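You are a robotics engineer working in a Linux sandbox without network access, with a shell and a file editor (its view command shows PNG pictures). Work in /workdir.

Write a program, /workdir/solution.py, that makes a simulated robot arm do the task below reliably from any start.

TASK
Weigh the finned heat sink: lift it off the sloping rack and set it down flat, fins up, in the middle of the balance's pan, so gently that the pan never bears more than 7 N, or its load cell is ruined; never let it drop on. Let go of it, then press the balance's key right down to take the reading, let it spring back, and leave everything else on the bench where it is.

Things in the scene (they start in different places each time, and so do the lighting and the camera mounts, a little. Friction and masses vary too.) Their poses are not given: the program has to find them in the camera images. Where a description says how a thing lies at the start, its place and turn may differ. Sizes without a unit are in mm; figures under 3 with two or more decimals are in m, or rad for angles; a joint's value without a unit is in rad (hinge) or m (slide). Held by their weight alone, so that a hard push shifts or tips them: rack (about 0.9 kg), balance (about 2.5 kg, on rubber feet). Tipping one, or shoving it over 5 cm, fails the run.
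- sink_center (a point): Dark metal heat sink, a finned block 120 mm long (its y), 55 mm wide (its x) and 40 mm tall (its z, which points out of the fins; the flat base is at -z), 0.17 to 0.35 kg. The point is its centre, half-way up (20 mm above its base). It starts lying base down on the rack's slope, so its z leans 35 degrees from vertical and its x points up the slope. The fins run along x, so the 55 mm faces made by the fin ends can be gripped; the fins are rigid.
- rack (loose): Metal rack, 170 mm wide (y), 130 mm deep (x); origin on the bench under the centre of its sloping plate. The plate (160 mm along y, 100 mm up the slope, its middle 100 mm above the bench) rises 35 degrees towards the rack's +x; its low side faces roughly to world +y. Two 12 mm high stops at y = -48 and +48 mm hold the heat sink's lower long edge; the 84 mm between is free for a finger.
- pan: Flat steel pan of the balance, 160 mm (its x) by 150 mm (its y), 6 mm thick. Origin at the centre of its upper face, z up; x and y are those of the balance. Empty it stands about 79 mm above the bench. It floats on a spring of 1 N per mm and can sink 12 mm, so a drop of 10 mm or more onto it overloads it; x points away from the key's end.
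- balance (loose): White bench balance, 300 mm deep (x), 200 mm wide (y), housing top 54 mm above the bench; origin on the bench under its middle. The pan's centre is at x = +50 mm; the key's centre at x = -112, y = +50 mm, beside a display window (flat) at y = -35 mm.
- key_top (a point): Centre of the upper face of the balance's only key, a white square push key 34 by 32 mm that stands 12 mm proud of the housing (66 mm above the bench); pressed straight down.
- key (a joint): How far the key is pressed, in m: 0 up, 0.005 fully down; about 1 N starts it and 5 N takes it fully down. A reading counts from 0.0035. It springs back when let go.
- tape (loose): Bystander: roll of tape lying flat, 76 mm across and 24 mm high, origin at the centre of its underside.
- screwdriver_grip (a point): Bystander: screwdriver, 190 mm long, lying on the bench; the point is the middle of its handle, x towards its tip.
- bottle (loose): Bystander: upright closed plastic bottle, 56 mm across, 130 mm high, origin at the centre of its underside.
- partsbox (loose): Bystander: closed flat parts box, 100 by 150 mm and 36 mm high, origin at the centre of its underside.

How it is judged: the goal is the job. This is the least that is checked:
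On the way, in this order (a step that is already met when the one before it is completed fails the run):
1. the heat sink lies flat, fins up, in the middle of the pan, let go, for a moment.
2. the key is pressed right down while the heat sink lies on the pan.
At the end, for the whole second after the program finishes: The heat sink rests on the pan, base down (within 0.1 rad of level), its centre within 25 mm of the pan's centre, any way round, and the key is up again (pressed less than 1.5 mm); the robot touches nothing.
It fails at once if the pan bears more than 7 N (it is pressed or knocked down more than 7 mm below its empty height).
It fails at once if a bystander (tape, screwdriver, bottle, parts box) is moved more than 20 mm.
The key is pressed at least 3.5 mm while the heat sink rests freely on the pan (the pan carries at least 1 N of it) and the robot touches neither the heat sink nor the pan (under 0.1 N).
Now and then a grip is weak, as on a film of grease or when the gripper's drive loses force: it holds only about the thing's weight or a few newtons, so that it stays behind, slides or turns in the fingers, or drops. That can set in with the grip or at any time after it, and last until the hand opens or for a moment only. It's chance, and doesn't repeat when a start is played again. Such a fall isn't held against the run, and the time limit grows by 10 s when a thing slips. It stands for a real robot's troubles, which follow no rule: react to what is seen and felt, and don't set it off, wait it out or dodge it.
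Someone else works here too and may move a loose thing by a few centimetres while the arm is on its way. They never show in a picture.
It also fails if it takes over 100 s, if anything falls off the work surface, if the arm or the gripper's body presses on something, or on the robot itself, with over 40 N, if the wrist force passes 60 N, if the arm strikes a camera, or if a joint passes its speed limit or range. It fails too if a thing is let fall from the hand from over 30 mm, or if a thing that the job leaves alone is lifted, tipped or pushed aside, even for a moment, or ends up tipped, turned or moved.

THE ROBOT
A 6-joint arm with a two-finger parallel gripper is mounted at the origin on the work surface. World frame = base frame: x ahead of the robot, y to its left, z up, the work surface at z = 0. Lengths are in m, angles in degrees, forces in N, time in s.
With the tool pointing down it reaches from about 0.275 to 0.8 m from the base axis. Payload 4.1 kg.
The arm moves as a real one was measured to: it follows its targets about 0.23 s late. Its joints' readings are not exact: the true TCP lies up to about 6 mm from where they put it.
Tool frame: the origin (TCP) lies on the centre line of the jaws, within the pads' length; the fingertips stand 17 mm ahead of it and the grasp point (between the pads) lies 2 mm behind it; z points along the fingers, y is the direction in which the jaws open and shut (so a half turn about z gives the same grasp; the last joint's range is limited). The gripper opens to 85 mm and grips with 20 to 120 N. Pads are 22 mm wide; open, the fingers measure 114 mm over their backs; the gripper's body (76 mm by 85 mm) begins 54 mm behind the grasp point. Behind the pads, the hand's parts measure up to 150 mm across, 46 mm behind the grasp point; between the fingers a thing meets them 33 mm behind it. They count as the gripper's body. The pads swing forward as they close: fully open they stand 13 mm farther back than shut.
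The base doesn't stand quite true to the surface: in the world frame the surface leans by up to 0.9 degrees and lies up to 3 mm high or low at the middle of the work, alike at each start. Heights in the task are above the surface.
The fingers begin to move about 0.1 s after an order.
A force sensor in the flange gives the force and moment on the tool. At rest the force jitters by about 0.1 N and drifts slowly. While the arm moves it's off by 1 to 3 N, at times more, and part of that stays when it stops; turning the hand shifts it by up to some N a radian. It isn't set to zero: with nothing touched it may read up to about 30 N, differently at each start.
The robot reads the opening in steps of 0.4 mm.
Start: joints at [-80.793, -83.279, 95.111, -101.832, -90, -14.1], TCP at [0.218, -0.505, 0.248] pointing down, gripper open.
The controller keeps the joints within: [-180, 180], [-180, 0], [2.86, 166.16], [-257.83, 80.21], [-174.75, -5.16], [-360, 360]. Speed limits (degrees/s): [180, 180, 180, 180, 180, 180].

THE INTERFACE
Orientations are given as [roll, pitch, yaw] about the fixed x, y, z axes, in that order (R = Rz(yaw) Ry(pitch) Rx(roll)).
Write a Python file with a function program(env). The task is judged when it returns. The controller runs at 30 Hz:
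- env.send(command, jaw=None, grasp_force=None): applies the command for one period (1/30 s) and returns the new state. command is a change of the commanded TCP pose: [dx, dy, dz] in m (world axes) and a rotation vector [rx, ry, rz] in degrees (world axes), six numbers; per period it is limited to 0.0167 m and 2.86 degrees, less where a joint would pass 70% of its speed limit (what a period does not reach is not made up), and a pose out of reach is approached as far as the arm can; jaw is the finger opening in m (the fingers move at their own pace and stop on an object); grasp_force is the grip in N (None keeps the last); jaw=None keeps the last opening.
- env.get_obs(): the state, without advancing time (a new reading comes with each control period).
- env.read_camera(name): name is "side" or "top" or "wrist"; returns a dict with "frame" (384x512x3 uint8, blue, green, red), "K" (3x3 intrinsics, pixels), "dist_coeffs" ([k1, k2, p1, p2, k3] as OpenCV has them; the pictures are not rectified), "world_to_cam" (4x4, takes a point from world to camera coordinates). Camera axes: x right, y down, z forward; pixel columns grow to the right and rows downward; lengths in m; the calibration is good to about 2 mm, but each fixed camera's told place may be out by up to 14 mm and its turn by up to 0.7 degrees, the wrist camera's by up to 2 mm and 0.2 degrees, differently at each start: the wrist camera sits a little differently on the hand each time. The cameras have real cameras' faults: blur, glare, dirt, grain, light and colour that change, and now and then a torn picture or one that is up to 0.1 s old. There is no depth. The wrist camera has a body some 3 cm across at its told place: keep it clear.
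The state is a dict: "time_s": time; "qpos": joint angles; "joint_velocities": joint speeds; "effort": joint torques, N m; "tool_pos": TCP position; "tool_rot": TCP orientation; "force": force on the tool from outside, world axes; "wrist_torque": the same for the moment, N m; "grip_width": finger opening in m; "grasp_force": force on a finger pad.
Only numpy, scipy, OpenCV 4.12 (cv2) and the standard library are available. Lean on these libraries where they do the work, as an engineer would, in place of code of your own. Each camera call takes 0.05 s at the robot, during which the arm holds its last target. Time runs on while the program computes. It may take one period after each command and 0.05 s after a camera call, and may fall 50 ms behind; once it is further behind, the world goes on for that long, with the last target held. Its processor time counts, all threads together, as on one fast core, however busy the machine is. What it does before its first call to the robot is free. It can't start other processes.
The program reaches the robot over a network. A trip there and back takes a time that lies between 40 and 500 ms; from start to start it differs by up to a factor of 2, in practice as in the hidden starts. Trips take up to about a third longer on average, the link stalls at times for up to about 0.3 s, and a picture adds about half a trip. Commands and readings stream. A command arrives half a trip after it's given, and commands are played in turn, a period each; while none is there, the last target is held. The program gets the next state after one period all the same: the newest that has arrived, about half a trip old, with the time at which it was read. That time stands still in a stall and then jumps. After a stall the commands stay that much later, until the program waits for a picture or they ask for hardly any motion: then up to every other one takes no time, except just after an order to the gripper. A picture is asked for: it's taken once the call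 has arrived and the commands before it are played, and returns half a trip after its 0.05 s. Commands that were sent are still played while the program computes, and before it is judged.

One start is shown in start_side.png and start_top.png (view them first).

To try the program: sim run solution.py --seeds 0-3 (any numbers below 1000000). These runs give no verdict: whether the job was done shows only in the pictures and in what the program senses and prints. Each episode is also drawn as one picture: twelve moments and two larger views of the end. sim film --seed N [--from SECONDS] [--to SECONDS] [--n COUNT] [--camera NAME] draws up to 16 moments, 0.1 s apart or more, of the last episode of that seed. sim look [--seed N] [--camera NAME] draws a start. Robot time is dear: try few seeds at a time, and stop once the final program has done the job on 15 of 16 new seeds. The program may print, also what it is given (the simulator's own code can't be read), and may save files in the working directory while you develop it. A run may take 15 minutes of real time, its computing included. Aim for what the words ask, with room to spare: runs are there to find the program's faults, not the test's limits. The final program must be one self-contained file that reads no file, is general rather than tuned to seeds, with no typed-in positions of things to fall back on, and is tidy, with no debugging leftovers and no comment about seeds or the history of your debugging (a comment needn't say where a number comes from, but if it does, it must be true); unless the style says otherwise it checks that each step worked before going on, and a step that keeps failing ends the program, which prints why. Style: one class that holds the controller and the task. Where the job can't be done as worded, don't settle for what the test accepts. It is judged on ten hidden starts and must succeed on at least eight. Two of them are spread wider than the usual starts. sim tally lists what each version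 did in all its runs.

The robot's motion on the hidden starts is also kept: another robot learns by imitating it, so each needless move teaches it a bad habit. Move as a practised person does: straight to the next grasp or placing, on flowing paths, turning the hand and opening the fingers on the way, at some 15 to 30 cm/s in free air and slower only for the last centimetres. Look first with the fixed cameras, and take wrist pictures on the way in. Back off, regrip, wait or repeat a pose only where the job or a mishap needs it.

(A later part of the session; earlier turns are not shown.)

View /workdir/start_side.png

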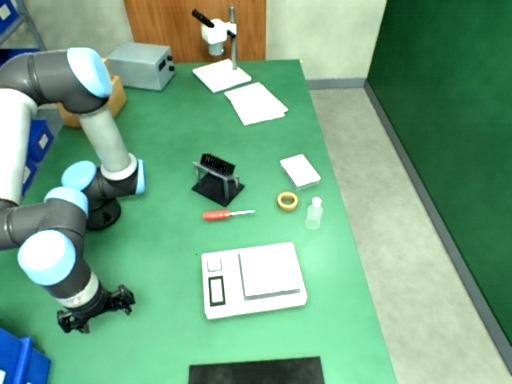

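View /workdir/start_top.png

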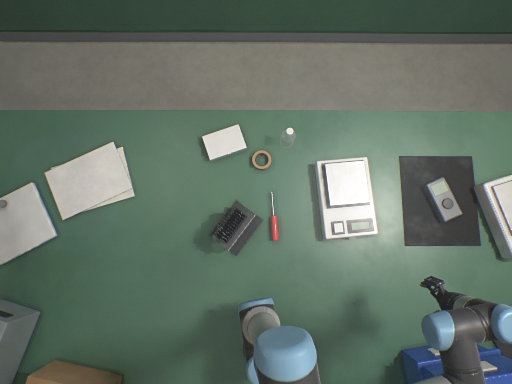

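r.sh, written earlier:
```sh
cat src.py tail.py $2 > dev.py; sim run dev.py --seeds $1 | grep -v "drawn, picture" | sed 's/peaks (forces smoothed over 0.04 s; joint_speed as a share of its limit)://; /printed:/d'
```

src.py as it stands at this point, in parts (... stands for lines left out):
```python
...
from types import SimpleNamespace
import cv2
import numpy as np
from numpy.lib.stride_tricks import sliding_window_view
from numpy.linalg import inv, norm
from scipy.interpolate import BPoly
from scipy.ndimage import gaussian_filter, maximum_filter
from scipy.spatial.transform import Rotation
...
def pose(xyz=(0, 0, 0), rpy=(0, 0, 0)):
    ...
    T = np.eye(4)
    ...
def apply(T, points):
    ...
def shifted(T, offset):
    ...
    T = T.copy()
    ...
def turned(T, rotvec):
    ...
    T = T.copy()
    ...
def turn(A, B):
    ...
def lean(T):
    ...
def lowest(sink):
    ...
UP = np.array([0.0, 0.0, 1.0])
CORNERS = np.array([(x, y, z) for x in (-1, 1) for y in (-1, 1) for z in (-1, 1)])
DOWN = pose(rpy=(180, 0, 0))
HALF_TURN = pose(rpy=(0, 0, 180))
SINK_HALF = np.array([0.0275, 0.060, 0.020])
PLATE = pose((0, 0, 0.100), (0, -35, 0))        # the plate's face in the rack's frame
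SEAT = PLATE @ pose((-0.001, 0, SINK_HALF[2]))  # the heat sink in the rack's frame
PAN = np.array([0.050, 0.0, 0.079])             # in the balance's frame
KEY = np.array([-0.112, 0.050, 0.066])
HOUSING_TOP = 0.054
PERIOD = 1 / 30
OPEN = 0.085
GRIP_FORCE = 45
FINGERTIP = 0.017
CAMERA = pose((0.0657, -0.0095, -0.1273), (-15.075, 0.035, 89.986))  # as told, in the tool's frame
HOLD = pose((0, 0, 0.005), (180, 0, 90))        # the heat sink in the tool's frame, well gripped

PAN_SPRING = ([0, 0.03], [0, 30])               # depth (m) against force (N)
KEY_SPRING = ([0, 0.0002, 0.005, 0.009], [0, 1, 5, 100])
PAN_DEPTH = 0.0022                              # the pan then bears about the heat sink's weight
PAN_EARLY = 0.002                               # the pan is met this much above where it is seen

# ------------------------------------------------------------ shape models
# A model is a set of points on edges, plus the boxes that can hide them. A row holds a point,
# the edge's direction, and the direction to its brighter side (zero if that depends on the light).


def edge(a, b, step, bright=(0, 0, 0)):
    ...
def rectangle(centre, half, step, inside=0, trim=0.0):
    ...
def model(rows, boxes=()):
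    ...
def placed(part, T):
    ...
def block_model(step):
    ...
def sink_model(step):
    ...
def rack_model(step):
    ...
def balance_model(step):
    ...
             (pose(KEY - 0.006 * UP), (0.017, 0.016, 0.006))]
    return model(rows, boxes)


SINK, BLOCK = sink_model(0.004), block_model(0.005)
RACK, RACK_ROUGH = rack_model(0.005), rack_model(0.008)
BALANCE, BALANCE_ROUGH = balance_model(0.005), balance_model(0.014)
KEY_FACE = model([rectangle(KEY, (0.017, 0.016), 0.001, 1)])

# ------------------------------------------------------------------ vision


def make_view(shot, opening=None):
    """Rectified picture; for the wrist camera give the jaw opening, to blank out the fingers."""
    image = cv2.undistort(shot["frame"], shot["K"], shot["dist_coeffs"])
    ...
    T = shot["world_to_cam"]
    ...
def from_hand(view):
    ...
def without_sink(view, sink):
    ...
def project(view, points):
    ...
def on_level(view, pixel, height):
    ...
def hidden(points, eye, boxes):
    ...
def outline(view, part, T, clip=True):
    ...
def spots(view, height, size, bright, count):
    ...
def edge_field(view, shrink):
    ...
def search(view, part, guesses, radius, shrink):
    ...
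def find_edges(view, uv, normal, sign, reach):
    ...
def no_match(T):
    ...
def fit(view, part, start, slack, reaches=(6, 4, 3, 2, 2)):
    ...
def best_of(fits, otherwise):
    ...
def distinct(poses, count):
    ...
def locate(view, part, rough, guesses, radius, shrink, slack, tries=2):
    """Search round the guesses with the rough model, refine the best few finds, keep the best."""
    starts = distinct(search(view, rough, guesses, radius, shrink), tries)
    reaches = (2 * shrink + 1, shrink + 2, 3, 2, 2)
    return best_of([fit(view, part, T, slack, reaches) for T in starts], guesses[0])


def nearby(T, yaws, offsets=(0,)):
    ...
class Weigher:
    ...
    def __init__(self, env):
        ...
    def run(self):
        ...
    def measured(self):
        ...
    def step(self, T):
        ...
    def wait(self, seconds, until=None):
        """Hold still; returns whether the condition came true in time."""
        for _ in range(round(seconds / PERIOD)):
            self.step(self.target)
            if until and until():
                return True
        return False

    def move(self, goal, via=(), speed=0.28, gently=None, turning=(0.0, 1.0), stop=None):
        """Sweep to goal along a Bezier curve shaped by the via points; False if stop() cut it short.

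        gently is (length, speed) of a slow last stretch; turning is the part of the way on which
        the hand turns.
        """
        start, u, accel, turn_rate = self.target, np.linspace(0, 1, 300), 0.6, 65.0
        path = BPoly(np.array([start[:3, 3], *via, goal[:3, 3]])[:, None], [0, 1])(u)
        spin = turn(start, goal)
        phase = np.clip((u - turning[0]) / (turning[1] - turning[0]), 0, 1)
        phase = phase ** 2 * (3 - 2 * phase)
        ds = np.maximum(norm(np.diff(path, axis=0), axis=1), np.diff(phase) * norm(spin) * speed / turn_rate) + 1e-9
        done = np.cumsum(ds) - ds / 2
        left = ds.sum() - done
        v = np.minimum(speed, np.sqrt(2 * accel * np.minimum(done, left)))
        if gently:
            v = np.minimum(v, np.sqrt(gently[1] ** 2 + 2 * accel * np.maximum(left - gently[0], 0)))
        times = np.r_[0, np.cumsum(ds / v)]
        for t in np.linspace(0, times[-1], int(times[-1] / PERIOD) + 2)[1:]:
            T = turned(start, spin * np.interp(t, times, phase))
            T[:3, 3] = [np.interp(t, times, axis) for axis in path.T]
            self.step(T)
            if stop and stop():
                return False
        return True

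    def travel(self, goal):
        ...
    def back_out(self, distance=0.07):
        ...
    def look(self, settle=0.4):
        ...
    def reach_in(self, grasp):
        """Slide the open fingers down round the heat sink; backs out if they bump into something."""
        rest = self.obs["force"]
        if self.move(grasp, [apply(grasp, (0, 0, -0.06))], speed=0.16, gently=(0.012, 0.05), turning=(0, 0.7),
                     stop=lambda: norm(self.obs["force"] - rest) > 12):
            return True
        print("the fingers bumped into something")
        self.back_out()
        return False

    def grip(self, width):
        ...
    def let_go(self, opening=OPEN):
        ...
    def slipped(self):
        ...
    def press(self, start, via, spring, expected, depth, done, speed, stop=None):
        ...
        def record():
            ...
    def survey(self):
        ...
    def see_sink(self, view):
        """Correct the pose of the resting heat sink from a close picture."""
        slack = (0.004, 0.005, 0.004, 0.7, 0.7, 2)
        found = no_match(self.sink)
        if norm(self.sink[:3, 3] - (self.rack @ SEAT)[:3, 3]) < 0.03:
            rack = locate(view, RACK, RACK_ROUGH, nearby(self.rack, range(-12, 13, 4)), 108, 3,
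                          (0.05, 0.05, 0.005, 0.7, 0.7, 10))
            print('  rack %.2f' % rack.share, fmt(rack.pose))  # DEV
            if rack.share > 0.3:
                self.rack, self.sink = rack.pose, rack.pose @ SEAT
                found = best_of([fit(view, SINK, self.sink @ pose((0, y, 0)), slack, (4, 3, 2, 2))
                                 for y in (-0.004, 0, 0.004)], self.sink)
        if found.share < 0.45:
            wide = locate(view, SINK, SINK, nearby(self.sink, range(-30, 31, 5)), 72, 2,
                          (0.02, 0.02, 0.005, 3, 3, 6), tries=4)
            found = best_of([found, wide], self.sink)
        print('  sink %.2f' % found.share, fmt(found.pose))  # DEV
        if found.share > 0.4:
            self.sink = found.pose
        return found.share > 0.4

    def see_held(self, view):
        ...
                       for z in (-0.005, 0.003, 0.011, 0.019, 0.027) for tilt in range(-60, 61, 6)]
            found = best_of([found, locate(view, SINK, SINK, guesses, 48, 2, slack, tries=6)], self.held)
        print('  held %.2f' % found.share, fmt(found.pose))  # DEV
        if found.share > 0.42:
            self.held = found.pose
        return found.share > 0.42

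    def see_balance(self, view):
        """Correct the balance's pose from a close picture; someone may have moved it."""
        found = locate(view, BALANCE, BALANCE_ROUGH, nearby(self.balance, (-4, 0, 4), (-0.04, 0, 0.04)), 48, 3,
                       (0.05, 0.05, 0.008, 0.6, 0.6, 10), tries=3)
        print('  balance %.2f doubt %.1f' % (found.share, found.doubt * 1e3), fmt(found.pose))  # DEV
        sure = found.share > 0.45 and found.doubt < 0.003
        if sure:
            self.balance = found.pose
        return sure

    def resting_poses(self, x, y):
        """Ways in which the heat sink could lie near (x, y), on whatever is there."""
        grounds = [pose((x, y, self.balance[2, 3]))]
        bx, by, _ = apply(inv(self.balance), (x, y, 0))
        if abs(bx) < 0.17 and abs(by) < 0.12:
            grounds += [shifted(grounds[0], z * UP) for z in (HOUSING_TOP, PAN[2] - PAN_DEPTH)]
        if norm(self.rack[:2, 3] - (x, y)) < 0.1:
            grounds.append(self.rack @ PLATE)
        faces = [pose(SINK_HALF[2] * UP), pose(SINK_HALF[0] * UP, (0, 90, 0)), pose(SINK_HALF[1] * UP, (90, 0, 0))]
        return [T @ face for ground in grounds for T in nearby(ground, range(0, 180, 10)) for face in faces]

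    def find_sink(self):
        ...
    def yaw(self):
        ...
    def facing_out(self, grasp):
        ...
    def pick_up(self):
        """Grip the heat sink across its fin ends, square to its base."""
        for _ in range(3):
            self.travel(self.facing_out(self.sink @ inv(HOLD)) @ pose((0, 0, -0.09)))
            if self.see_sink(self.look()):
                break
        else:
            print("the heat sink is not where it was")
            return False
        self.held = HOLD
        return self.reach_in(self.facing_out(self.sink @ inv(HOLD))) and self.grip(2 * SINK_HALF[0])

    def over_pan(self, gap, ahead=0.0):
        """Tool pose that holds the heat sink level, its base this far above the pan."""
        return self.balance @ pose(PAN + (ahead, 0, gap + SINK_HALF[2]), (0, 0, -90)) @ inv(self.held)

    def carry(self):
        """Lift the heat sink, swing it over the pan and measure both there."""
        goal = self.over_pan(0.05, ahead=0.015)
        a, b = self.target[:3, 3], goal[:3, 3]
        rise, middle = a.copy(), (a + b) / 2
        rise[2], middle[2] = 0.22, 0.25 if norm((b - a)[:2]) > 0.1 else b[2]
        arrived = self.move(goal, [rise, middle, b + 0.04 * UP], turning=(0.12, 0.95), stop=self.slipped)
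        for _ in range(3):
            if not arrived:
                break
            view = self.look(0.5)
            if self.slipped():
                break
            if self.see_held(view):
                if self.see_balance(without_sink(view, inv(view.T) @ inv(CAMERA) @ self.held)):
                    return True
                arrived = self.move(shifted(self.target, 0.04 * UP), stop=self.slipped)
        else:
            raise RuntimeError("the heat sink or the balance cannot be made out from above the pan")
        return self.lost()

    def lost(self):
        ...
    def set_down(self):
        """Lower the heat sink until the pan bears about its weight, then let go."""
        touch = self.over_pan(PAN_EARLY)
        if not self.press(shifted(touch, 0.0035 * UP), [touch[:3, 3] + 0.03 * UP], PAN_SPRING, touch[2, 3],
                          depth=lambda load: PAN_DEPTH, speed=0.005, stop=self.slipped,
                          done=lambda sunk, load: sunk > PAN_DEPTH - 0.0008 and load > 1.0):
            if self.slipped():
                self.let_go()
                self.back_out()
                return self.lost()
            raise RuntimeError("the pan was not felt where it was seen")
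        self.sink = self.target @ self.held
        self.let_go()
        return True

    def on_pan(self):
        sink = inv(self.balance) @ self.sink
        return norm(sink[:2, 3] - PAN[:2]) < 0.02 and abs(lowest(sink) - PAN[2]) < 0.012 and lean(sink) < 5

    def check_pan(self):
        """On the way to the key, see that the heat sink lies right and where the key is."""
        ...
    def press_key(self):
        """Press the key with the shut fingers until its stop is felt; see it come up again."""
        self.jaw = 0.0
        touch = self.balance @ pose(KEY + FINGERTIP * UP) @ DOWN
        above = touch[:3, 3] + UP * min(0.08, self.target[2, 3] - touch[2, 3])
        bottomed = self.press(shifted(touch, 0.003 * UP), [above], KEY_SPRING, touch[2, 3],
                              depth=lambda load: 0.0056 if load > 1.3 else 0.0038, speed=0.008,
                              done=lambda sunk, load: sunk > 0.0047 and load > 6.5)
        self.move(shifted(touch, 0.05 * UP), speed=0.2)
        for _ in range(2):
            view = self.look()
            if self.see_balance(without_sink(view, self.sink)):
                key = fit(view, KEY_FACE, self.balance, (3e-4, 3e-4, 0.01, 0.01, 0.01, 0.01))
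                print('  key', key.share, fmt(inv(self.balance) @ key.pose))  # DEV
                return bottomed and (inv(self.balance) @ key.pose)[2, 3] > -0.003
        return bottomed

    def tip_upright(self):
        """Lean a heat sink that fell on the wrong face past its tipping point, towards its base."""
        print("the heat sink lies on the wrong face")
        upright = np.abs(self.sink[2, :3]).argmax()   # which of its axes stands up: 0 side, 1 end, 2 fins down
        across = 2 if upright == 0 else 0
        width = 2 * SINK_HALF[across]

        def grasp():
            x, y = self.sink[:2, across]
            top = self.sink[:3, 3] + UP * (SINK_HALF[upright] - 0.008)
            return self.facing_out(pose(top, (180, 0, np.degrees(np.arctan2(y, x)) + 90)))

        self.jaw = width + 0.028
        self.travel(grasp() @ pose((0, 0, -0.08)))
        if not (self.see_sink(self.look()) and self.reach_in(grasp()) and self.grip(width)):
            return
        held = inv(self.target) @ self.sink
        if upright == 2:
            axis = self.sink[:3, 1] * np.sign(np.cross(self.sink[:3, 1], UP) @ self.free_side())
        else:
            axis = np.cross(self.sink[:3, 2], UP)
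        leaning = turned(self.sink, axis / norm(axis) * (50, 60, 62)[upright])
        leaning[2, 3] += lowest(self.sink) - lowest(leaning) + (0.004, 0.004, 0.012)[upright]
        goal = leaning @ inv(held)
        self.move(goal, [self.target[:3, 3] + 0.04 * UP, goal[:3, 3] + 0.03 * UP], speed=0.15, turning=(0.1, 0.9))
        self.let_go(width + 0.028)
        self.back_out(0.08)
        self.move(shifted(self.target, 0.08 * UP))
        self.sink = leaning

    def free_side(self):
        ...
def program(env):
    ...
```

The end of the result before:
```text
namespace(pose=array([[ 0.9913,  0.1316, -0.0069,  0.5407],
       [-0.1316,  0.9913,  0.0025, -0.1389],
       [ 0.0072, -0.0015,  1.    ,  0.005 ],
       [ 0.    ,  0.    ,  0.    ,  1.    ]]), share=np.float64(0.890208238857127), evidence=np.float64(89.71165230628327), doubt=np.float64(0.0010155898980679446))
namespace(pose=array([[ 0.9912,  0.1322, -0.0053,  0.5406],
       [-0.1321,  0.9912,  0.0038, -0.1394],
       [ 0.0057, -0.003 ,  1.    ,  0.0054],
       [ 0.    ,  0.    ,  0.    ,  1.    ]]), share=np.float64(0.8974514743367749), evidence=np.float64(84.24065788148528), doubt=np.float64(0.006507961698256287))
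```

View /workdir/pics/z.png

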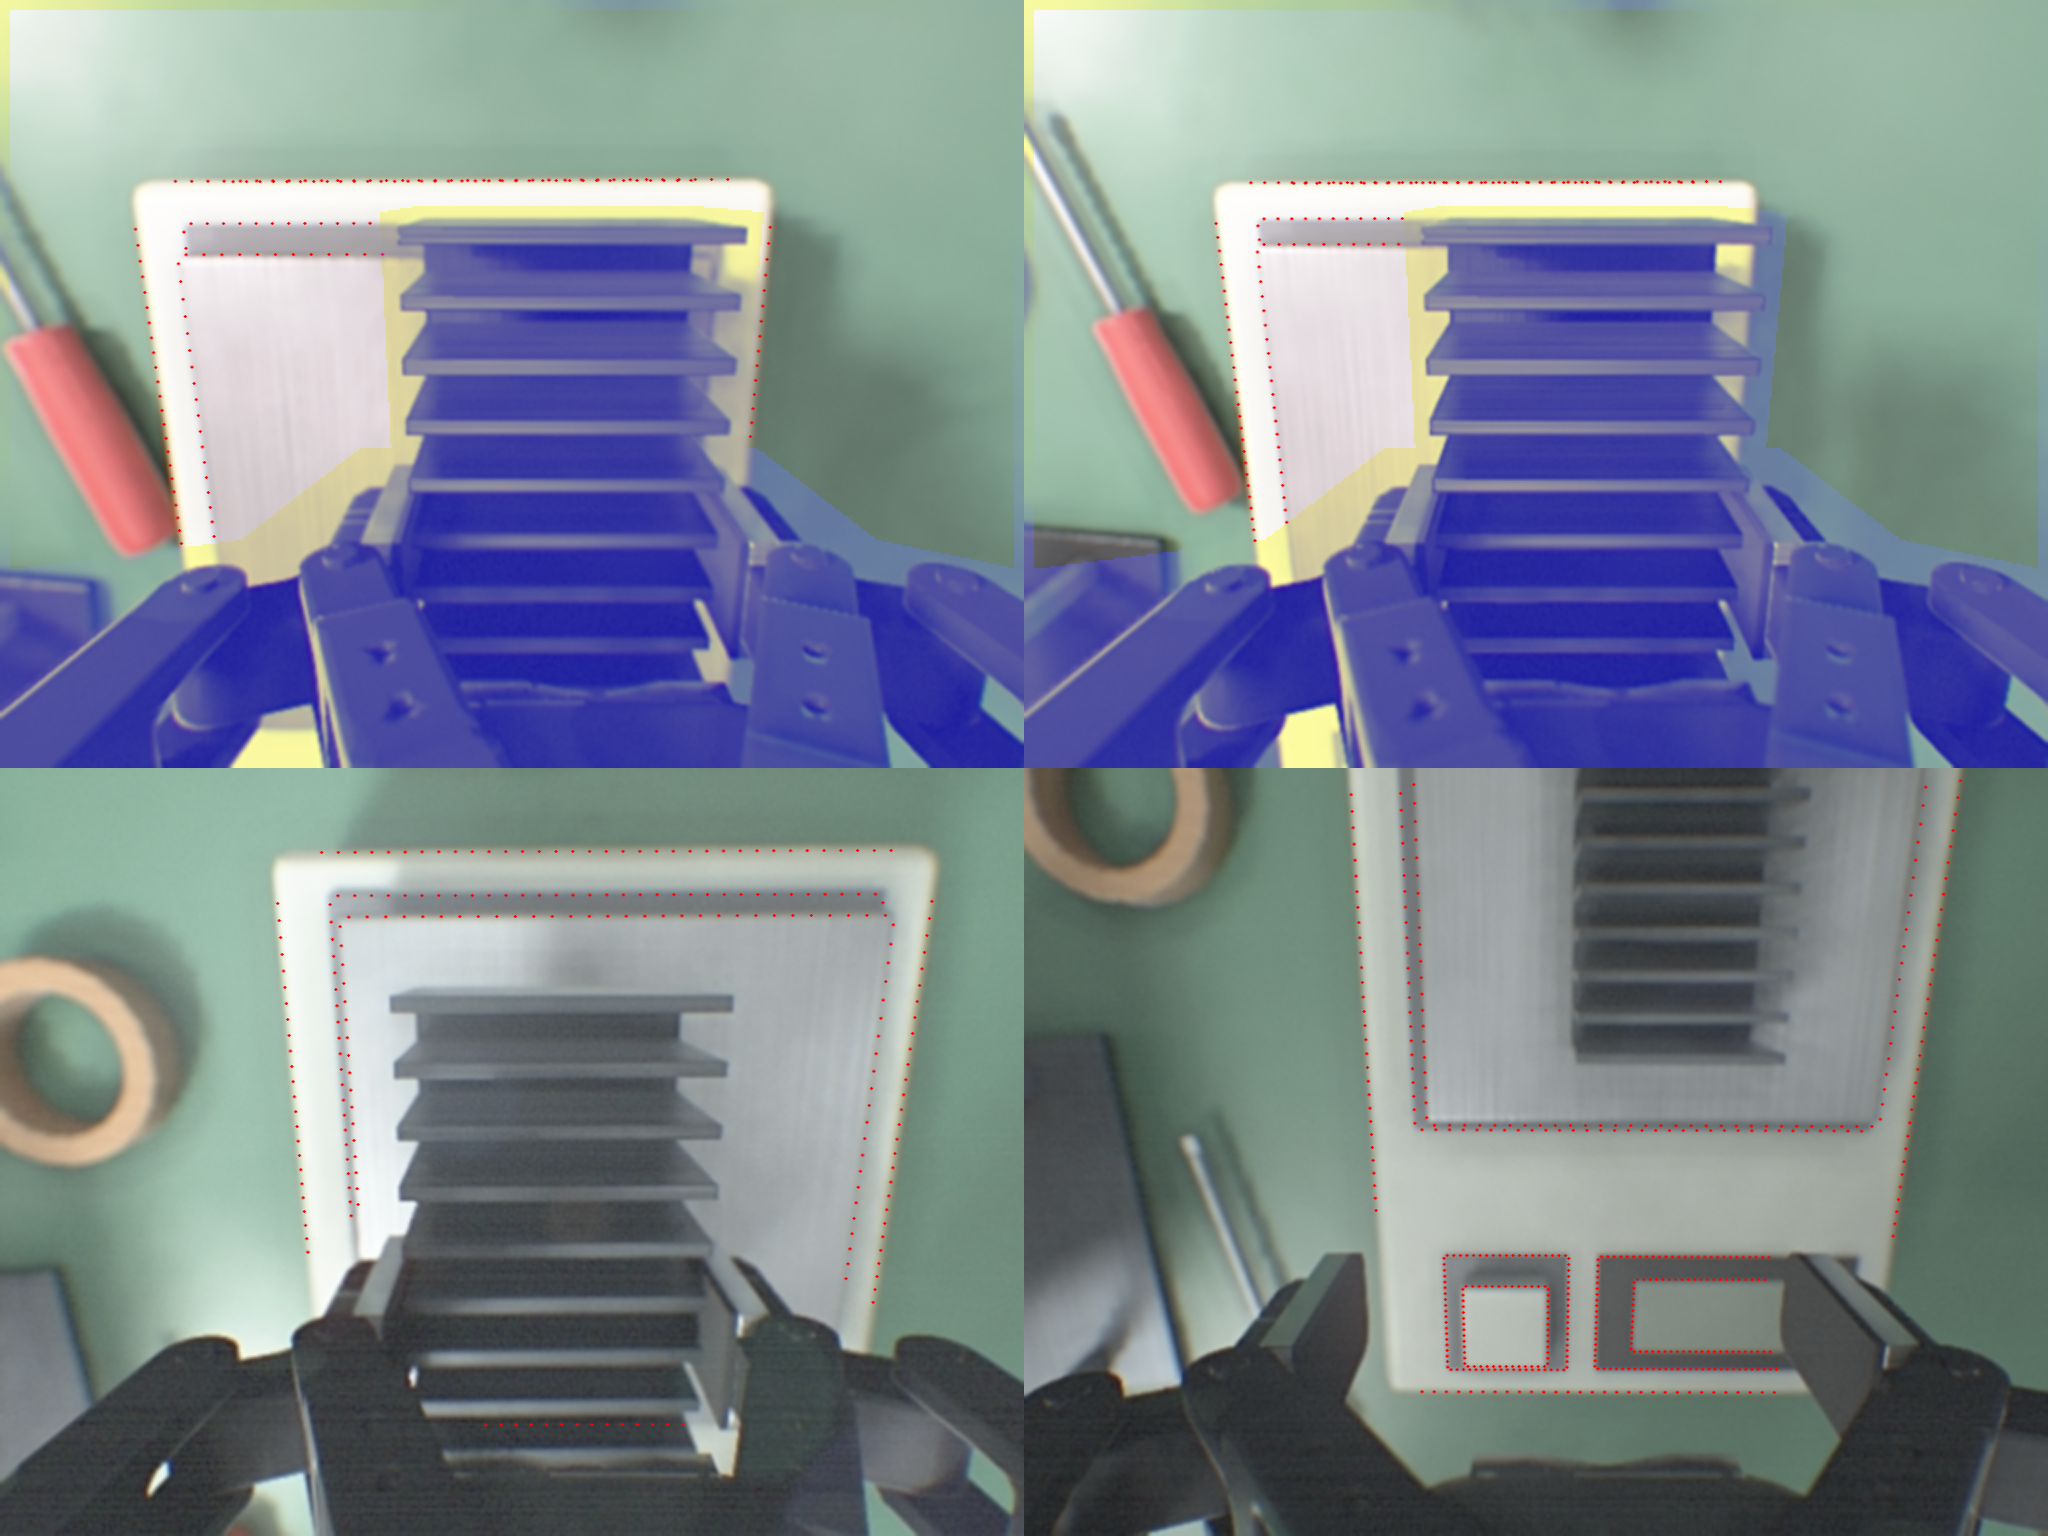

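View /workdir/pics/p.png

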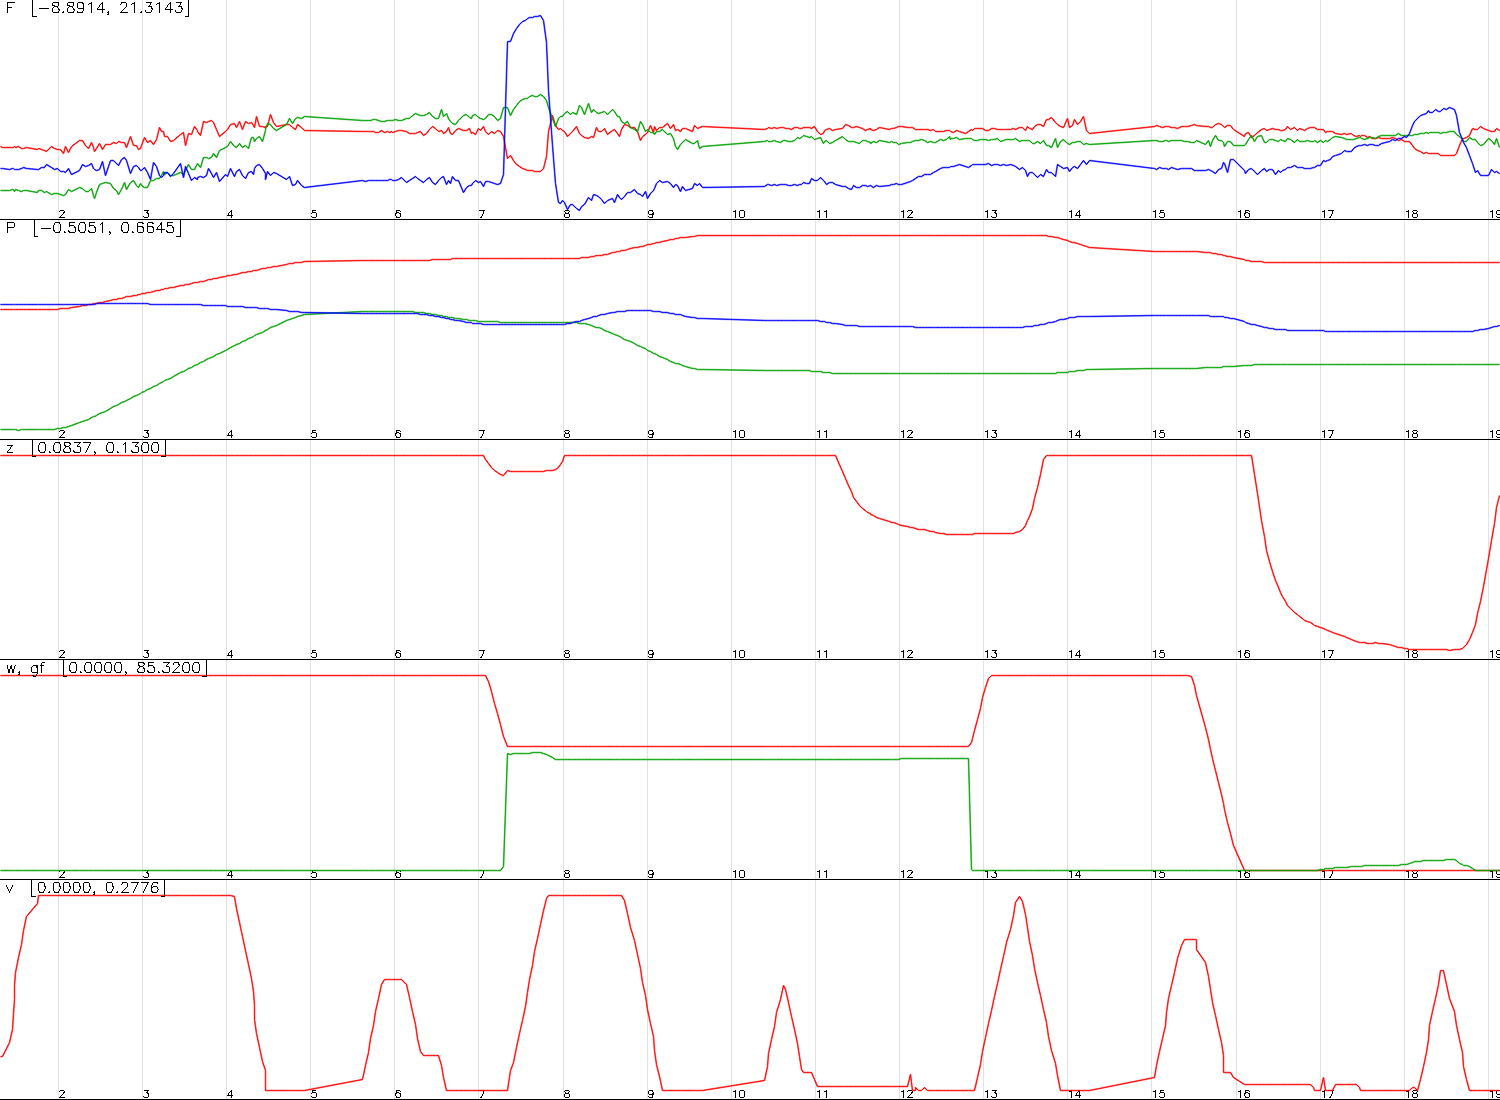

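```bash
cd /workdir; cat > ed.py <<'E'
class Ed:
    def __init__(s): s.s=open('src.py').read()
    def r(s,a,b):
        assert s.s.count(a)==1,(s.s.count(a),a); s.s=s.s.replace(a,b)
    def between(s,a,b,new):
        i=s.s.index(a);j=s.s.index(b,i);s.s=s.s[:i]+new+s.s[j:]
    def save(s): open('src.py','w').write(s.s)
E
python3 - <<'E'
from ed import Ed
e=Ed()
e.r("PAN_EARLY = 0.002 ","PAN_EARLY = 0.0035")
e.r("KEY_FACE = model([rectangle(KEY, (0.017, 0.016), 0.001, 1)])\n","")
e.r("""    return best_of([fit(view, part, T, slack, reaches) for T in starts], guesses[0])
""","""    found = best_of([fit(view, part, T, slack, reaches) for T in starts], guesses[0])
    if shrink > 2:  # at the fitted height and turn, a finer search tells neighbouring edges apart
        found = best_of([found] + [fit(view, part, T, slack) for T in search(view, part, [found.pose], 24, 2)], None)
    return found
""")
e.between("    def see_balance","    def resting_poses",'''    def see_balance(self, view):
        """Correct the balance's pose from a close picture; True if enough of it shows to be sure."""
        slack = (0.05, 0.05, 0.008, 0.6, 0.6, 10)
        found = fit(view, BALANCE, self.balance, slack)
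        if found.share < 0.7 or found.doubt > 0.003:
            guesses = nearby(self.balance, (-4, 0, 4), (-0.04, 0, 0.04))
            found = best_of([found, locate(view, BALANCE, BALANCE_ROUGH, guesses, 48, 3, slack, tries=3)], None)
        print('  balance %.2f doubt %.1f' % (found.share, found.doubt * 1e3), fmt(found.pose))  # DEV
        if found.share > 0.42:
            self.balance = found.pose
        return found.share > 0.42 and found.doubt < 0.003

''')
e.r("""        self.held = HOLD
        return self.reach_in""","""        if self.on_rack():  # the bench's height, as the arm finds it
            self.balance[2, 3] = self.sink[2, 3] - SEAT[2, 3]
        self.held = HOLD
        return self.reach_in""")
e.r("        if norm(self.sink[:3, 3] - (self.rack @ SEAT)[:3, 3]) < 0.03:","        if self.on_rack():")
e.r("    def on_pan(self):","""    def on_rack(self):
        return norm(self.sink[:3, 3] - (self.rack @ SEAT)[:3, 3]) < 0.02

    def on_pan(self):""")
e.r("""    def over_pan(self, gap, ahead=0.0):
        \"\"\"Tool pose that holds the heat sink level, its base this far above the pan.\"\"\"
        return self.balance @ pose(PAN + (ahead, 0, gap + SINK_HALF[2]), (0, 0, -90)) @ inv(self.held)""",
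"""    def over_pan(self, offset):
        \"\"\"Tool pose that holds the heat sink level, its base at this offset from the pan's centre.\"\"\"
        return self.balance @ pose(PAN + offset + SINK_HALF[2] * UP, (0, 0, -90)) @ inv(self.held)""")
e.r("goal = self.over_pan(0.05, ahead=0.015)","viewpoint = (0.012, 0.010, 0.05)  # from here the pan shows all round the heat sink\n        goal = self.over_pan(viewpoint)")
e.r("arrived = self.move(shifted(self.target, 0.04 * UP), stop=self.slipped)","arrived = self.move(self.over_pan(viewpoint), stop=self.slipped)")
e.r("self.over_pan(PAN_EARLY)","self.over_pan(PAN_EARLY * UP)")
e.r("""stop=lambda: norm(self.obs["force"] - rest) > 12):
            return True""","""stop=lambda: norm(self.obs["force"] - rest) > 12):
            self.wait(0.13)
            return True""")
e.between("        self.move(shifted(touch, 0.05 * UP), speed=0.2)","    def tip_upright",'''        bottom, rising = self.obs["tool_pos"][2], []

        def record():
            rising.append((self.obs["tool_pos"][2] - bottom, self.obs["force"][2]))

        self.move(shifted(self.target, 0.045 * UP), speed=0.15, gently_off=(0.005, 0.02), stop=record)
        self.wait(1.0, until=lambda: record() or rising[-1][0] > 0.015)
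        rise, force = np.array(rising).T
        pushing, free = force[(rise > 0.0005) & (rise < 0.003)], force[rise > 0.006]
        print('  springback', pushing - np.median(free))  # DEV
        stuck = len(pushing) > 2 and len(free) > 0 and pushing.max() < np.median(free) + 0.5
        return bottomed and not stuck

''')
e.r("gently=None, turning","gently=None, gently_off=None, turning")
e.r("""gently is (length, speed) of a slow last stretch; turning is the part of the way on which
        the hand turns.""","""gently and gently_off are (length, speed) of a slow last or first stretch; turning is the
        part of the way on which the hand turns.""")
e.r("""        if gently:
            v = np.minimum(v, np.sqrt(gently[1] ** 2 + 2 * accel * np.maximum(left - gently[0], 0)))
""","""        for stretch, way in ((gently, left), (gently_off, done)):
            if stretch:
                v = np.minimum(v, np.sqrt(stretch[1] ** 2 + 2 * accel * np.maximum(way - stretch[0], 0)))
""")
e.save()
E
bash r.sh 3-10
```

```text
seed 3: ran (21.12 s, 0.42 s of it while the program computed)
   {'wrist_N': 12.21, 'joint_speed': 0.29}; upsets: ['balance was moved 25 mm at 2.7 s']
      survey bal 0.98 [ 553.2 -168.7    0.    -0.    -0.    -7.7]
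      survey rack 0.72 [ 476.4  108.     0.    -0.    -0.  -103.4]
      rack 0.61 [ 478.3  118.2    3.9    0.3   -0.1 -102.5]
      sink 0.83 [ 478.9  131.3  120.1   -0.   -35.1 -102.8]
      held 0.78 [   0.1    0.     3.9 -179.6   -0.    90.1]
      balance 0.85 doubt 1.1 [ 540.8 -139.     4.8   -0.3   -0.4   -7.5]
      contact-expected -0.5 sunk 1.4 load 1.3 peak 1.6
      balance 0.86 doubt 0.7 [ 540.  -138.9    5.7   -0.1    0.    -7.7]
      sink 0.70 [ 589.8 -145.1  104.8   -0.    -0.3  -97.6]
      on pan [ 50.1   0.3  99.   -0.   -0.1 -89.9]
      contact-expected -0.0 sunk 5.1 load 6.6 peak 7.0
      springback [4.971  4.8647 4.2747 3.8569 2.9592]
    the heat sink is on the pan and the reading is taken
    FILE runs/6529097554.pkl
seed 4: ran (19.02 s, 0.55 s of it while the program computed)
   {'wrist_N': 9.52, 'joint_speed': 0.23}
      survey bal 0.92 [470.  316.   -0.   -0.    0.   -7.9]
      survey rack 0.56 [ 597.2 -112.8    0.    -0.    -0.  -111.1]
      rack 0.60 [ 615.3 -116.8    4.8    0.    -0.8 -109.5]
      sink 0.81 [ 619.7 -103.5  119.9    0.2  -35.7 -109.7]
      held 0.83 [ -0.1  -0.1   4.4 179.9  -0.   90. ]
      balance 0.79 doubt 0.9 [477.9 315.8   1.9   0.2  -0.3  -7.1]
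      contact-expected -0.2 sunk 1.4 load 1.3 peak 1.3
      balance 0.90 doubt 0.6 [477.6 316.9   2.4   0.3   0.2  -7.2]
      sink 0.65 [527.4 310.1 101.5   0.5  -0.2 -97.1]
      on pan [ 50.   -0.1  99.3   0.7  -0.5 -89.9]
      contact-expected 2.4 sunk 5.1 load 6.5 peak 6.9
      springback [4.9253 4.7416 3.7429 3.4756]
    the heat sink is on the pan and the reading is taken
    FILE runs/6525533389.pkl
seed 5: ran (22.67 s, 0.47 s of it while the program computed)
   {'wrist_N': 12.26, 'joint_speed': 0.29}
      survey bal 0.97 [ 562.4 -215.6   -0.     0.     0.   -11.2]
      survey rack 0.67 [ 389.3  260.    -0.    -0.    -0.  -127.4]
      rack 0.49 [ 389.5  257.9   -1.1    0.1   -0.4 -127.3]
      sink 0.79 [ 399.   271.   117.8   -0.5  -35.4 -126.5]
      held 0.82 [   0.8    0.3    3.  -179.3   -0.    89.9]
      balance 0.87 doubt 0.9 [ 568.8 -219.     3.9   -0.5   -0.3  -10.3]
      contact-expected -0.5 sunk 1.4 load 1.2 peak 1.3
      balance 0.85 doubt 0.6 [ 568.  -219.4    4.3   -0.3    0.   -10.4]
      sink 0.68 [ 617.8 -227.5  103.7   -0.    -0.6 -100.4]
      on pan [ 50.5   0.4  99.4  -0.   -0.2 -90. ]
      contact-expected 2.0 sunk 5.1 load 6.9 peak 7.4
      springback [4.8774 4.3618 3.6117]
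    the heat sink is on the pan and the reading is taken
    FILE runs/6537505573.pkl
seed 6: ran (20.92 s, 0.85 s of it while the program computed)
   {'wrist_N': 16.29, 'joint_speed': 0.25}
      survey bal 0.95 [533.8 233.7  -0.   -0.   -0.   -3.4]
      survey rack 0.77 [ 494.7 -253.7   -0.     0.    -0.   -95.3]
      rack 0.49 [ 494.  -252.6    5.4   -0.1   -1.   -97.1]
      sink 0.80 [ 496.  -235.5  123.6   -0.4  -36.   -96.4]
      held 0.82 [   0.4    0.5    4.5 -179.4   -0.    89.9]
      balance 0.77 doubt 0.9 [541.1 237.    4.2  -0.3  -0.3  -3.7]
      contact-expected -0.0 sunk 1.5 load 1.3 peak 1.5
      balance 0.79 doubt 0.7 [540.7 237.3   5.1  -0.    0.1  -3.8]
      sink 0.76 [590.9 235.  105.2   0.6  -0.3 -93.4]
      on pan [ 50.1   1.1 100.1   0.7  -0.2 -89.6]
      contact-expected -0.2 sunk 5.2 load 7.9 peak 10.0
      springback [5.2511 4.5337 4.4977 4.3069 4.3176 4.0392 3.3228]
    the heat sink is on the pan and the reading is taken
    FILE runs/6532523397.pkl
seed 7: ran (22.59 s, 0.4 s of it while the program computed)
   {'wrist_N': 17.24, 'joint_speed': 0.44}
      survey bal 0.91 [ 521.1 -317.4    0.    -0.     0.     7.6]
      survey rack 0.72 [ 511.8  177.7   -0.     0.    -0.  -143.8]
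      rack 0.53 [ 514.1  181.5    0.5   -0.1   -0.5 -145.8]
      sink 0.85 [ 527.6  190.6  118.9   -0.6  -35.4 -145.3]
      held 0.80 [   0.5   -0.7    4.  -179.4   -0.    90. ]
      balance 0.92 doubt 0.8 [ 520.4 -317.     6.2    0.1   -0.1    7.6]
      contact-expected -0.2 sunk 1.4 load 1.2 peak 1.3
      balance 0.87 doubt 0.6 [ 519.1 -317.     5.8   -0.1    0.5    7.5]
      sink 0.69 [ 570.  -310.5  105.    -0.3   -0.8  -82.6]
      on pan [ 50.4  -0.4  99.7   0.3  -0.7 -90.1]
      contact-expected 0.2 sunk 5.2 load 7.6 peak 9.3
      springback [4.6135 4.582  4.147  3.9694 3.9694 3.9694 3.8159 3.2843]
    the heat sink is on the pan and the reading is taken
    FILE runs/6583763835.pkl
seed 8: ran (21.61 s, 0.5 s of it while the program computed)
   {'wrist_N': 11.83, 'joint_speed': 0.26}; upsets: ['balance was moved 16 mm at 8.6 s']
      survey bal 0.94 [537.2 259.2  -0.    0.    0.   -3.3]
      survey rack 0.73 [ 486.2 -296.3   -0.    -0.    -0.  -108.7]
      rack 0.47 [ 482.7 -287.5    3.6    0.    -0.2 -108.7]
      sink 0.81 [ 489.3 -274.2  122.3   -0.   -35.4 -108.5]
      held 0.81 [   0.    -0.8    5.  -179.8    0.    90. ]
      balance 0.74 doubt 0.9 [545.2 279.4   3.5   0.1  -0.3  -2.8]
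      contact-expected -0.4 sunk 1.5 load 1.4 peak 1.5
      balance 0.86 doubt 0.6 [545.  280.1   4.7   0.2   0.   -2.9]
      sink 0.80 [595.3 276.7 103.5   0.5  -0.4 -92.8]
      on pan [ 50.4  -0.6  98.9   0.5  -0.5 -89.9]
      contact-expected 0.2 sunk 5.0 load 6.5 peak 6.7
      springback [4.0262 3.9583 4.1495 4.1495 4.1495 4.0374 3.6656 3.3623 2.67  ]
    the heat sink is on the pan and the reading is taken
    FILE runs/6585046338.pkl
seed 9: ran (22.06 s, 0.38 s of it while the program computed)
   {'wrist_N': 16.63, 'joint_speed': 0.29}; upsets: ['balance was moved 22 mm at 9.9 s']
      survey bal 0.86 [ 516.9 -256.    -0.    -0.     0.     9.3]
      survey rack 0.74 [520.7 274.8   0.   -0.   -0.  -89.9]
      rack 0.45 [508.1 269.4   3.    0.5  -0.1 -89.1]
      sink 0.84 [506.2 283.5 120.6   0.3 -35.1 -89.5]
      held 0.74 [  0.1   0.8   6.3 179.8  -0.   90.1]
      balance 0.77 doubt 1.2 [ 487.3 -276.4    5.9   -0.4    0.    10. ]
      contact-expected -0.7 sunk 1.4 load 1.2 peak 1.3
      balance 0.84 doubt 0.7 [ 486.  -276.4    5.7   -0.5    0.3    9.7]
      sink 0.70 [ 536.7 -267.2  104.3   -0.    -0.9  -79.8]
      on pan [ 51.   -0.3  98.9   0.3  -0.4 -89.6]
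      contact-expected 0.9 sunk 5.3 load 8.5 peak 11.7
      springback [3.4868 2.9889]
    the heat sink is on the pan and the reading is taken
    FILE runs/6593665557.pkl
seed 10: ran (21.94 s, 0.37 s of it while the program computed)
   {'wrist_N': 21.07, 'joint_speed': 0.26}
      survey bal 0.93 [607.4 265.5  -0.    0.    0.    7.5]
      survey rack 0.55 [ 516.2 -148.5    0.    -0.    -0.  -110.9]
      rack 0.45 [ 519.9 -153.1    0.3    0.5   -0.7 -110.9]
      sink 0.80 [ 524.2 -137.1  118.6    0.1  -35.7 -110.2]
      held 0.78 [   0.3   -1.4    4.  -180.    -0.1   89.9]
      balance 0.85 doubt 1.0 [608.1 266.    2.1  -0.   -0.2   8.1]
      contact-expected -0.0 sunk 1.4 load 1.4 peak 1.8
      balance 0.86 doubt 0.6 [607.6 266.2   2.5   0.2   0.2   8. ]
      sink 0.71 [657.8 273.4 102.3  -0.2  -0.2 -81.9]
      on pan [ 50.4   0.5 100.   -0.   -0.4 -89.9]
      contact-expected 2.1 sunk 5.1 load 6.6 peak 6.7
      springback [5.0212 4.9243 4.1899 4.2295 3.9341 4.1213 3.6058]
    the heat sink is on the pan and the reading is taken
    FILE runs/6598216393.pkl
8 run
```

```bash
cd /workdir; python3 - <<'E'
from ed import Ed
e=Ed()
e.r("KEY + FINGERTIP * UP)","KEY + (FINGERTIP + KEY_EARLY) * UP)")
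e.between("PAN_EARLY = ","\n\n# ---","PAN_EARLY, KEY_EARLY = 0.0035, 0.001            # they are felt this much above where they are seen")
e.save()
E
cat > inj_drop.py <<'E'

_send=Rec.send
def send(s,c,jaw=None,grasp_force=None):
    s.n=getattr(s,'n',-1)
    if s.n>=0: s.n+=1
    elif jaw==0 and c[2]>0: s.n=0
    if AT<=s.n<AT+14 and jaw==0: jaw=0.062
    return _send(s,c,jaw,grasp_force)
Rec.send=send
E
cat > inj_skew.py <<'E'

_reach=Weigher.reach_in
def reach_in(s,g):
    if not hasattr(s,'did'): s.did=1; g=g@SKEW
    return _reach(s,g)
Weigher.reach_in=reach_in
E
(cat inj_drop.py; echo AT=0) > i1.py; (cat inj_drop.py; echo AT=24) > i2.py; (cat inj_skew.py; echo "SKEW=pose((0.008,0,-0.010),(0,22,0))") > i3.py
bash r.sh 11 i1.py; bash r.sh 7-8 i2.py; bash r.sh 12 i3.py
```

```text
seed 11: stopped at 11.82 s: the force at the wrist passed 60 N (11.82 s, 0.54 s of it while the program computed)
   {'wrist_N': 63.91, 'joint_speed': 0.37}
      survey bal 0.89 [586.9 228.9  -0.   -0.    0.   -8.2]
      survey rack 0.21 [ 231.8 -614.7   -0.     0.    -0.   -36.3]
      survey rack 0.62 [ 505.7 -275.5    0.     0.    -0.  -150.8]
      rack 0.51 [ 503.7 -277.4    4.5    1.1   -0.6 -149.8]
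      sink 0.84 [ 514.9 -267.   121.5    0.9  -35.6 -150.7]
    the heat sink slipped out of the fingers
      find 0.67 93 [ 526.1 -307.3   14.7 -178.9   -1.2  117.3]
    the heat sink lies on the wrong face
    FILE runs/6662266609.pkl
1 run
seed 7: ran (31.52 s, 0.72 s of it while the program computed)
   {'wrist_N': 14.63, 'joint_speed': 0.44}
      survey bal 0.91 [ 521.1 -317.4    0.    -0.     0.     7.6]
      survey rack 0.72 [ 511.8  177.7   -0.     0.    -0.  -143.8]
      rack 0.52 [ 514.1  181.4    0.5   -0.    -0.5 -145.7]
      sink 0.85 [ 527.6  190.6  118.9   -0.6  -35.4 -145.3]
    the heat sink slipped out of the fingers
      find 0.57 123 [551.3  39.3  27.5   3.2  -6.6  75.3]
      sink 0.57 [553.8  47.1  28.4   3.6  -3.9  75.1]
      held 0.75 [   0.5   -0.5    4.  -179.7    0.1   90. ]
      balance 0.92 doubt 0.9 [ 520.4 -317.     6.2    0.1   -0.     7.6]
      contact-expected -0.8 sunk 1.4 load 1.3 peak 1.3
      balance 0.89 doubt 0.6 [ 519.  -317.     5.8   -0.1    0.5    7.5]
      sink 0.66 [ 570.  -310.4  105.2   -0.2   -1.   -82.2]
      on pan [ 50.5  -0.2  99.9   0.4  -0.9 -89.7]
      contact-expected -0.8 sunk 5.2 load 7.6 peak 8.9
      springback [5.2455 4.7228 4.0213 3.9473 3.0967]
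    the heat sink is on the pan and the reading is taken
    FILE runs/6743080043.pkl
seed 8: ran (58.84 s, 3.29 s of it while the program computed)
   {'wrist_N': 11.74, 'joint_speed': 0.39}
      survey bal 0.94 [537.2 259.2  -0.    0.    0.   -3.3]
      survey rack 0.73 [ 486.2 -296.3   -0.    -0.    -0.  -108.7]
      rack 0.47 [ 482.  -287.7    3.     0.    -0.3 -108.5]
      sink 0.82 [ 489.2 -274.3  122.1   -0.1  -35.4 -108.5]
    the heat sink slipped out of the fingers
      find 0.50 54 [571.   29.8  65.8 -94.7  -2.5  99.7]
    the heat sink lies on the wrong face
      sink 0.66 [579.2  41.6  63.3 -95.    5.2 100.2]
    the fingers did not close on the heat sink
      find 0.36 5 [711.8 -18.4  74.   90.5   0.5  41.4]
      find 0.36 25 [683.9 261.9  64.4 -87.    0.6  87.4]
      find 0.55 43 [ 503.2   26.5   25.5 -179.1   -9.9   96.3]
    the heat sink lies on the wrong face
      sink 0.14 [495.3 -11.2  25.2 179.1  -8.5 105.5]
      find 0.45 57 [487.4  -3.3  67.8 -92.4  10.3   8. ]
    the heat sink lies on the wrong face
      sink 0.36 [483.3 -22.   73.  -93.1  -2.6   8.6]
      find 0.73 116 [ 508.  -146.1   68.6  -91.8    1.4  143.3]
    the heat sink lies on the wrong face
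      sink 0.47 [ 475.6 -195.5   71.   -91.9   -5.   146. ]
    the fingers did not close on the heat sink
      find 0.18 -36 [480.2   9.1  28.9 179.8   4.4  99.1]
      find 0.63 66 [ 505.3 -245.8   76.    92.7   -0.3  146.6]
    the heat sink lies on the wrong face
      sink 0.69 [ 539.1 -208.2   63.2   92.7    9.2  148.3]
    the fingers did not close on the heat sink
      find 0.28 -2 [ 554.6 -222.5   15.3  179.8   -2.   159.7]
      find 0.69 119 [ 555.3 -282.    69.2  -91.8   -0.3  162. ]
    stopped: the heat sink could not be brought onto the pan
    FILE runs/6822960673.pkl
2 run
seed 12: ran (14.22 s, 0.49 s of it while the program computed)
   {'wrist_N': 11.58, 'joint_speed': 0.47}
      survey bal 0.92 [ 500.3 -225.4   -0.     0.     0.    -9.2]
      survey rack 0.66 [ 556.6  276.8    0.     0.    -0.  -128.5]
      rack 0.62 [ 554.8  276.4    4.8   -0.5   -0.1 -128.9]
      sink 0.83 [ 563.2  285.5  120.    -0.7  -35.1 -128.5]
      held 0.54 [   7.8   -9.5   15.8 -119.5   -0.    89.9]
      balance 0.82 doubt 1.0 [ 503.5 -237.9    5.7   -0.2   -0.6   -8.5]
    Traceback (most recent call last):
      File "/workdir/dev.py", line 817, in program
        try: _program(r)
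             ~~~~~~~~^^^
      File "/workdir/dev.py", line 797, in program
        Weigher(env).run()
        ~~~~~~~~~~~~~~~~^^
      File "/workdir/dev.py", line 397, in run
        elif self.pick_up() and self.carry() and self.set_down():
                                                 ~~~~~~~~~~~~~^^
      File "/workdir/dev.py", line 705, in set_down
        if not self.press(shifted(touch, 0.0035 * UP), [touch[:3, 3] + 0.03 * UP], PAN_SPRING, touch[2, 3],
               ~~~~~~~~~~^^^^^^^^^^^^^^^^^^^^^^^^^^^^^^^^^^^^^^^^^^^^^^^^^^^^^^^^^^^^^^^^^^^^^^^^^^^^^^^^^^
      File "/workdir/dev.py", line 535, in press
        print('  contact-expected %.1f sunk %.1f load %.1f peak %.1f' % ((heights[best]-expected)*1e3,(heights[best]-z[-1])*1e3,load,(force-zero[best])[z<expected+.006].max()))  # DEV
                                                                                                                                     ~~~~~~~~~~~~~~~~~~~~~~~~~~~~~~~~~~~~~~~^^
    ValueError: zero-size array to reduction operation maximum which has no identity
    
    FILE runs/6872166440.pkl
1 run
```

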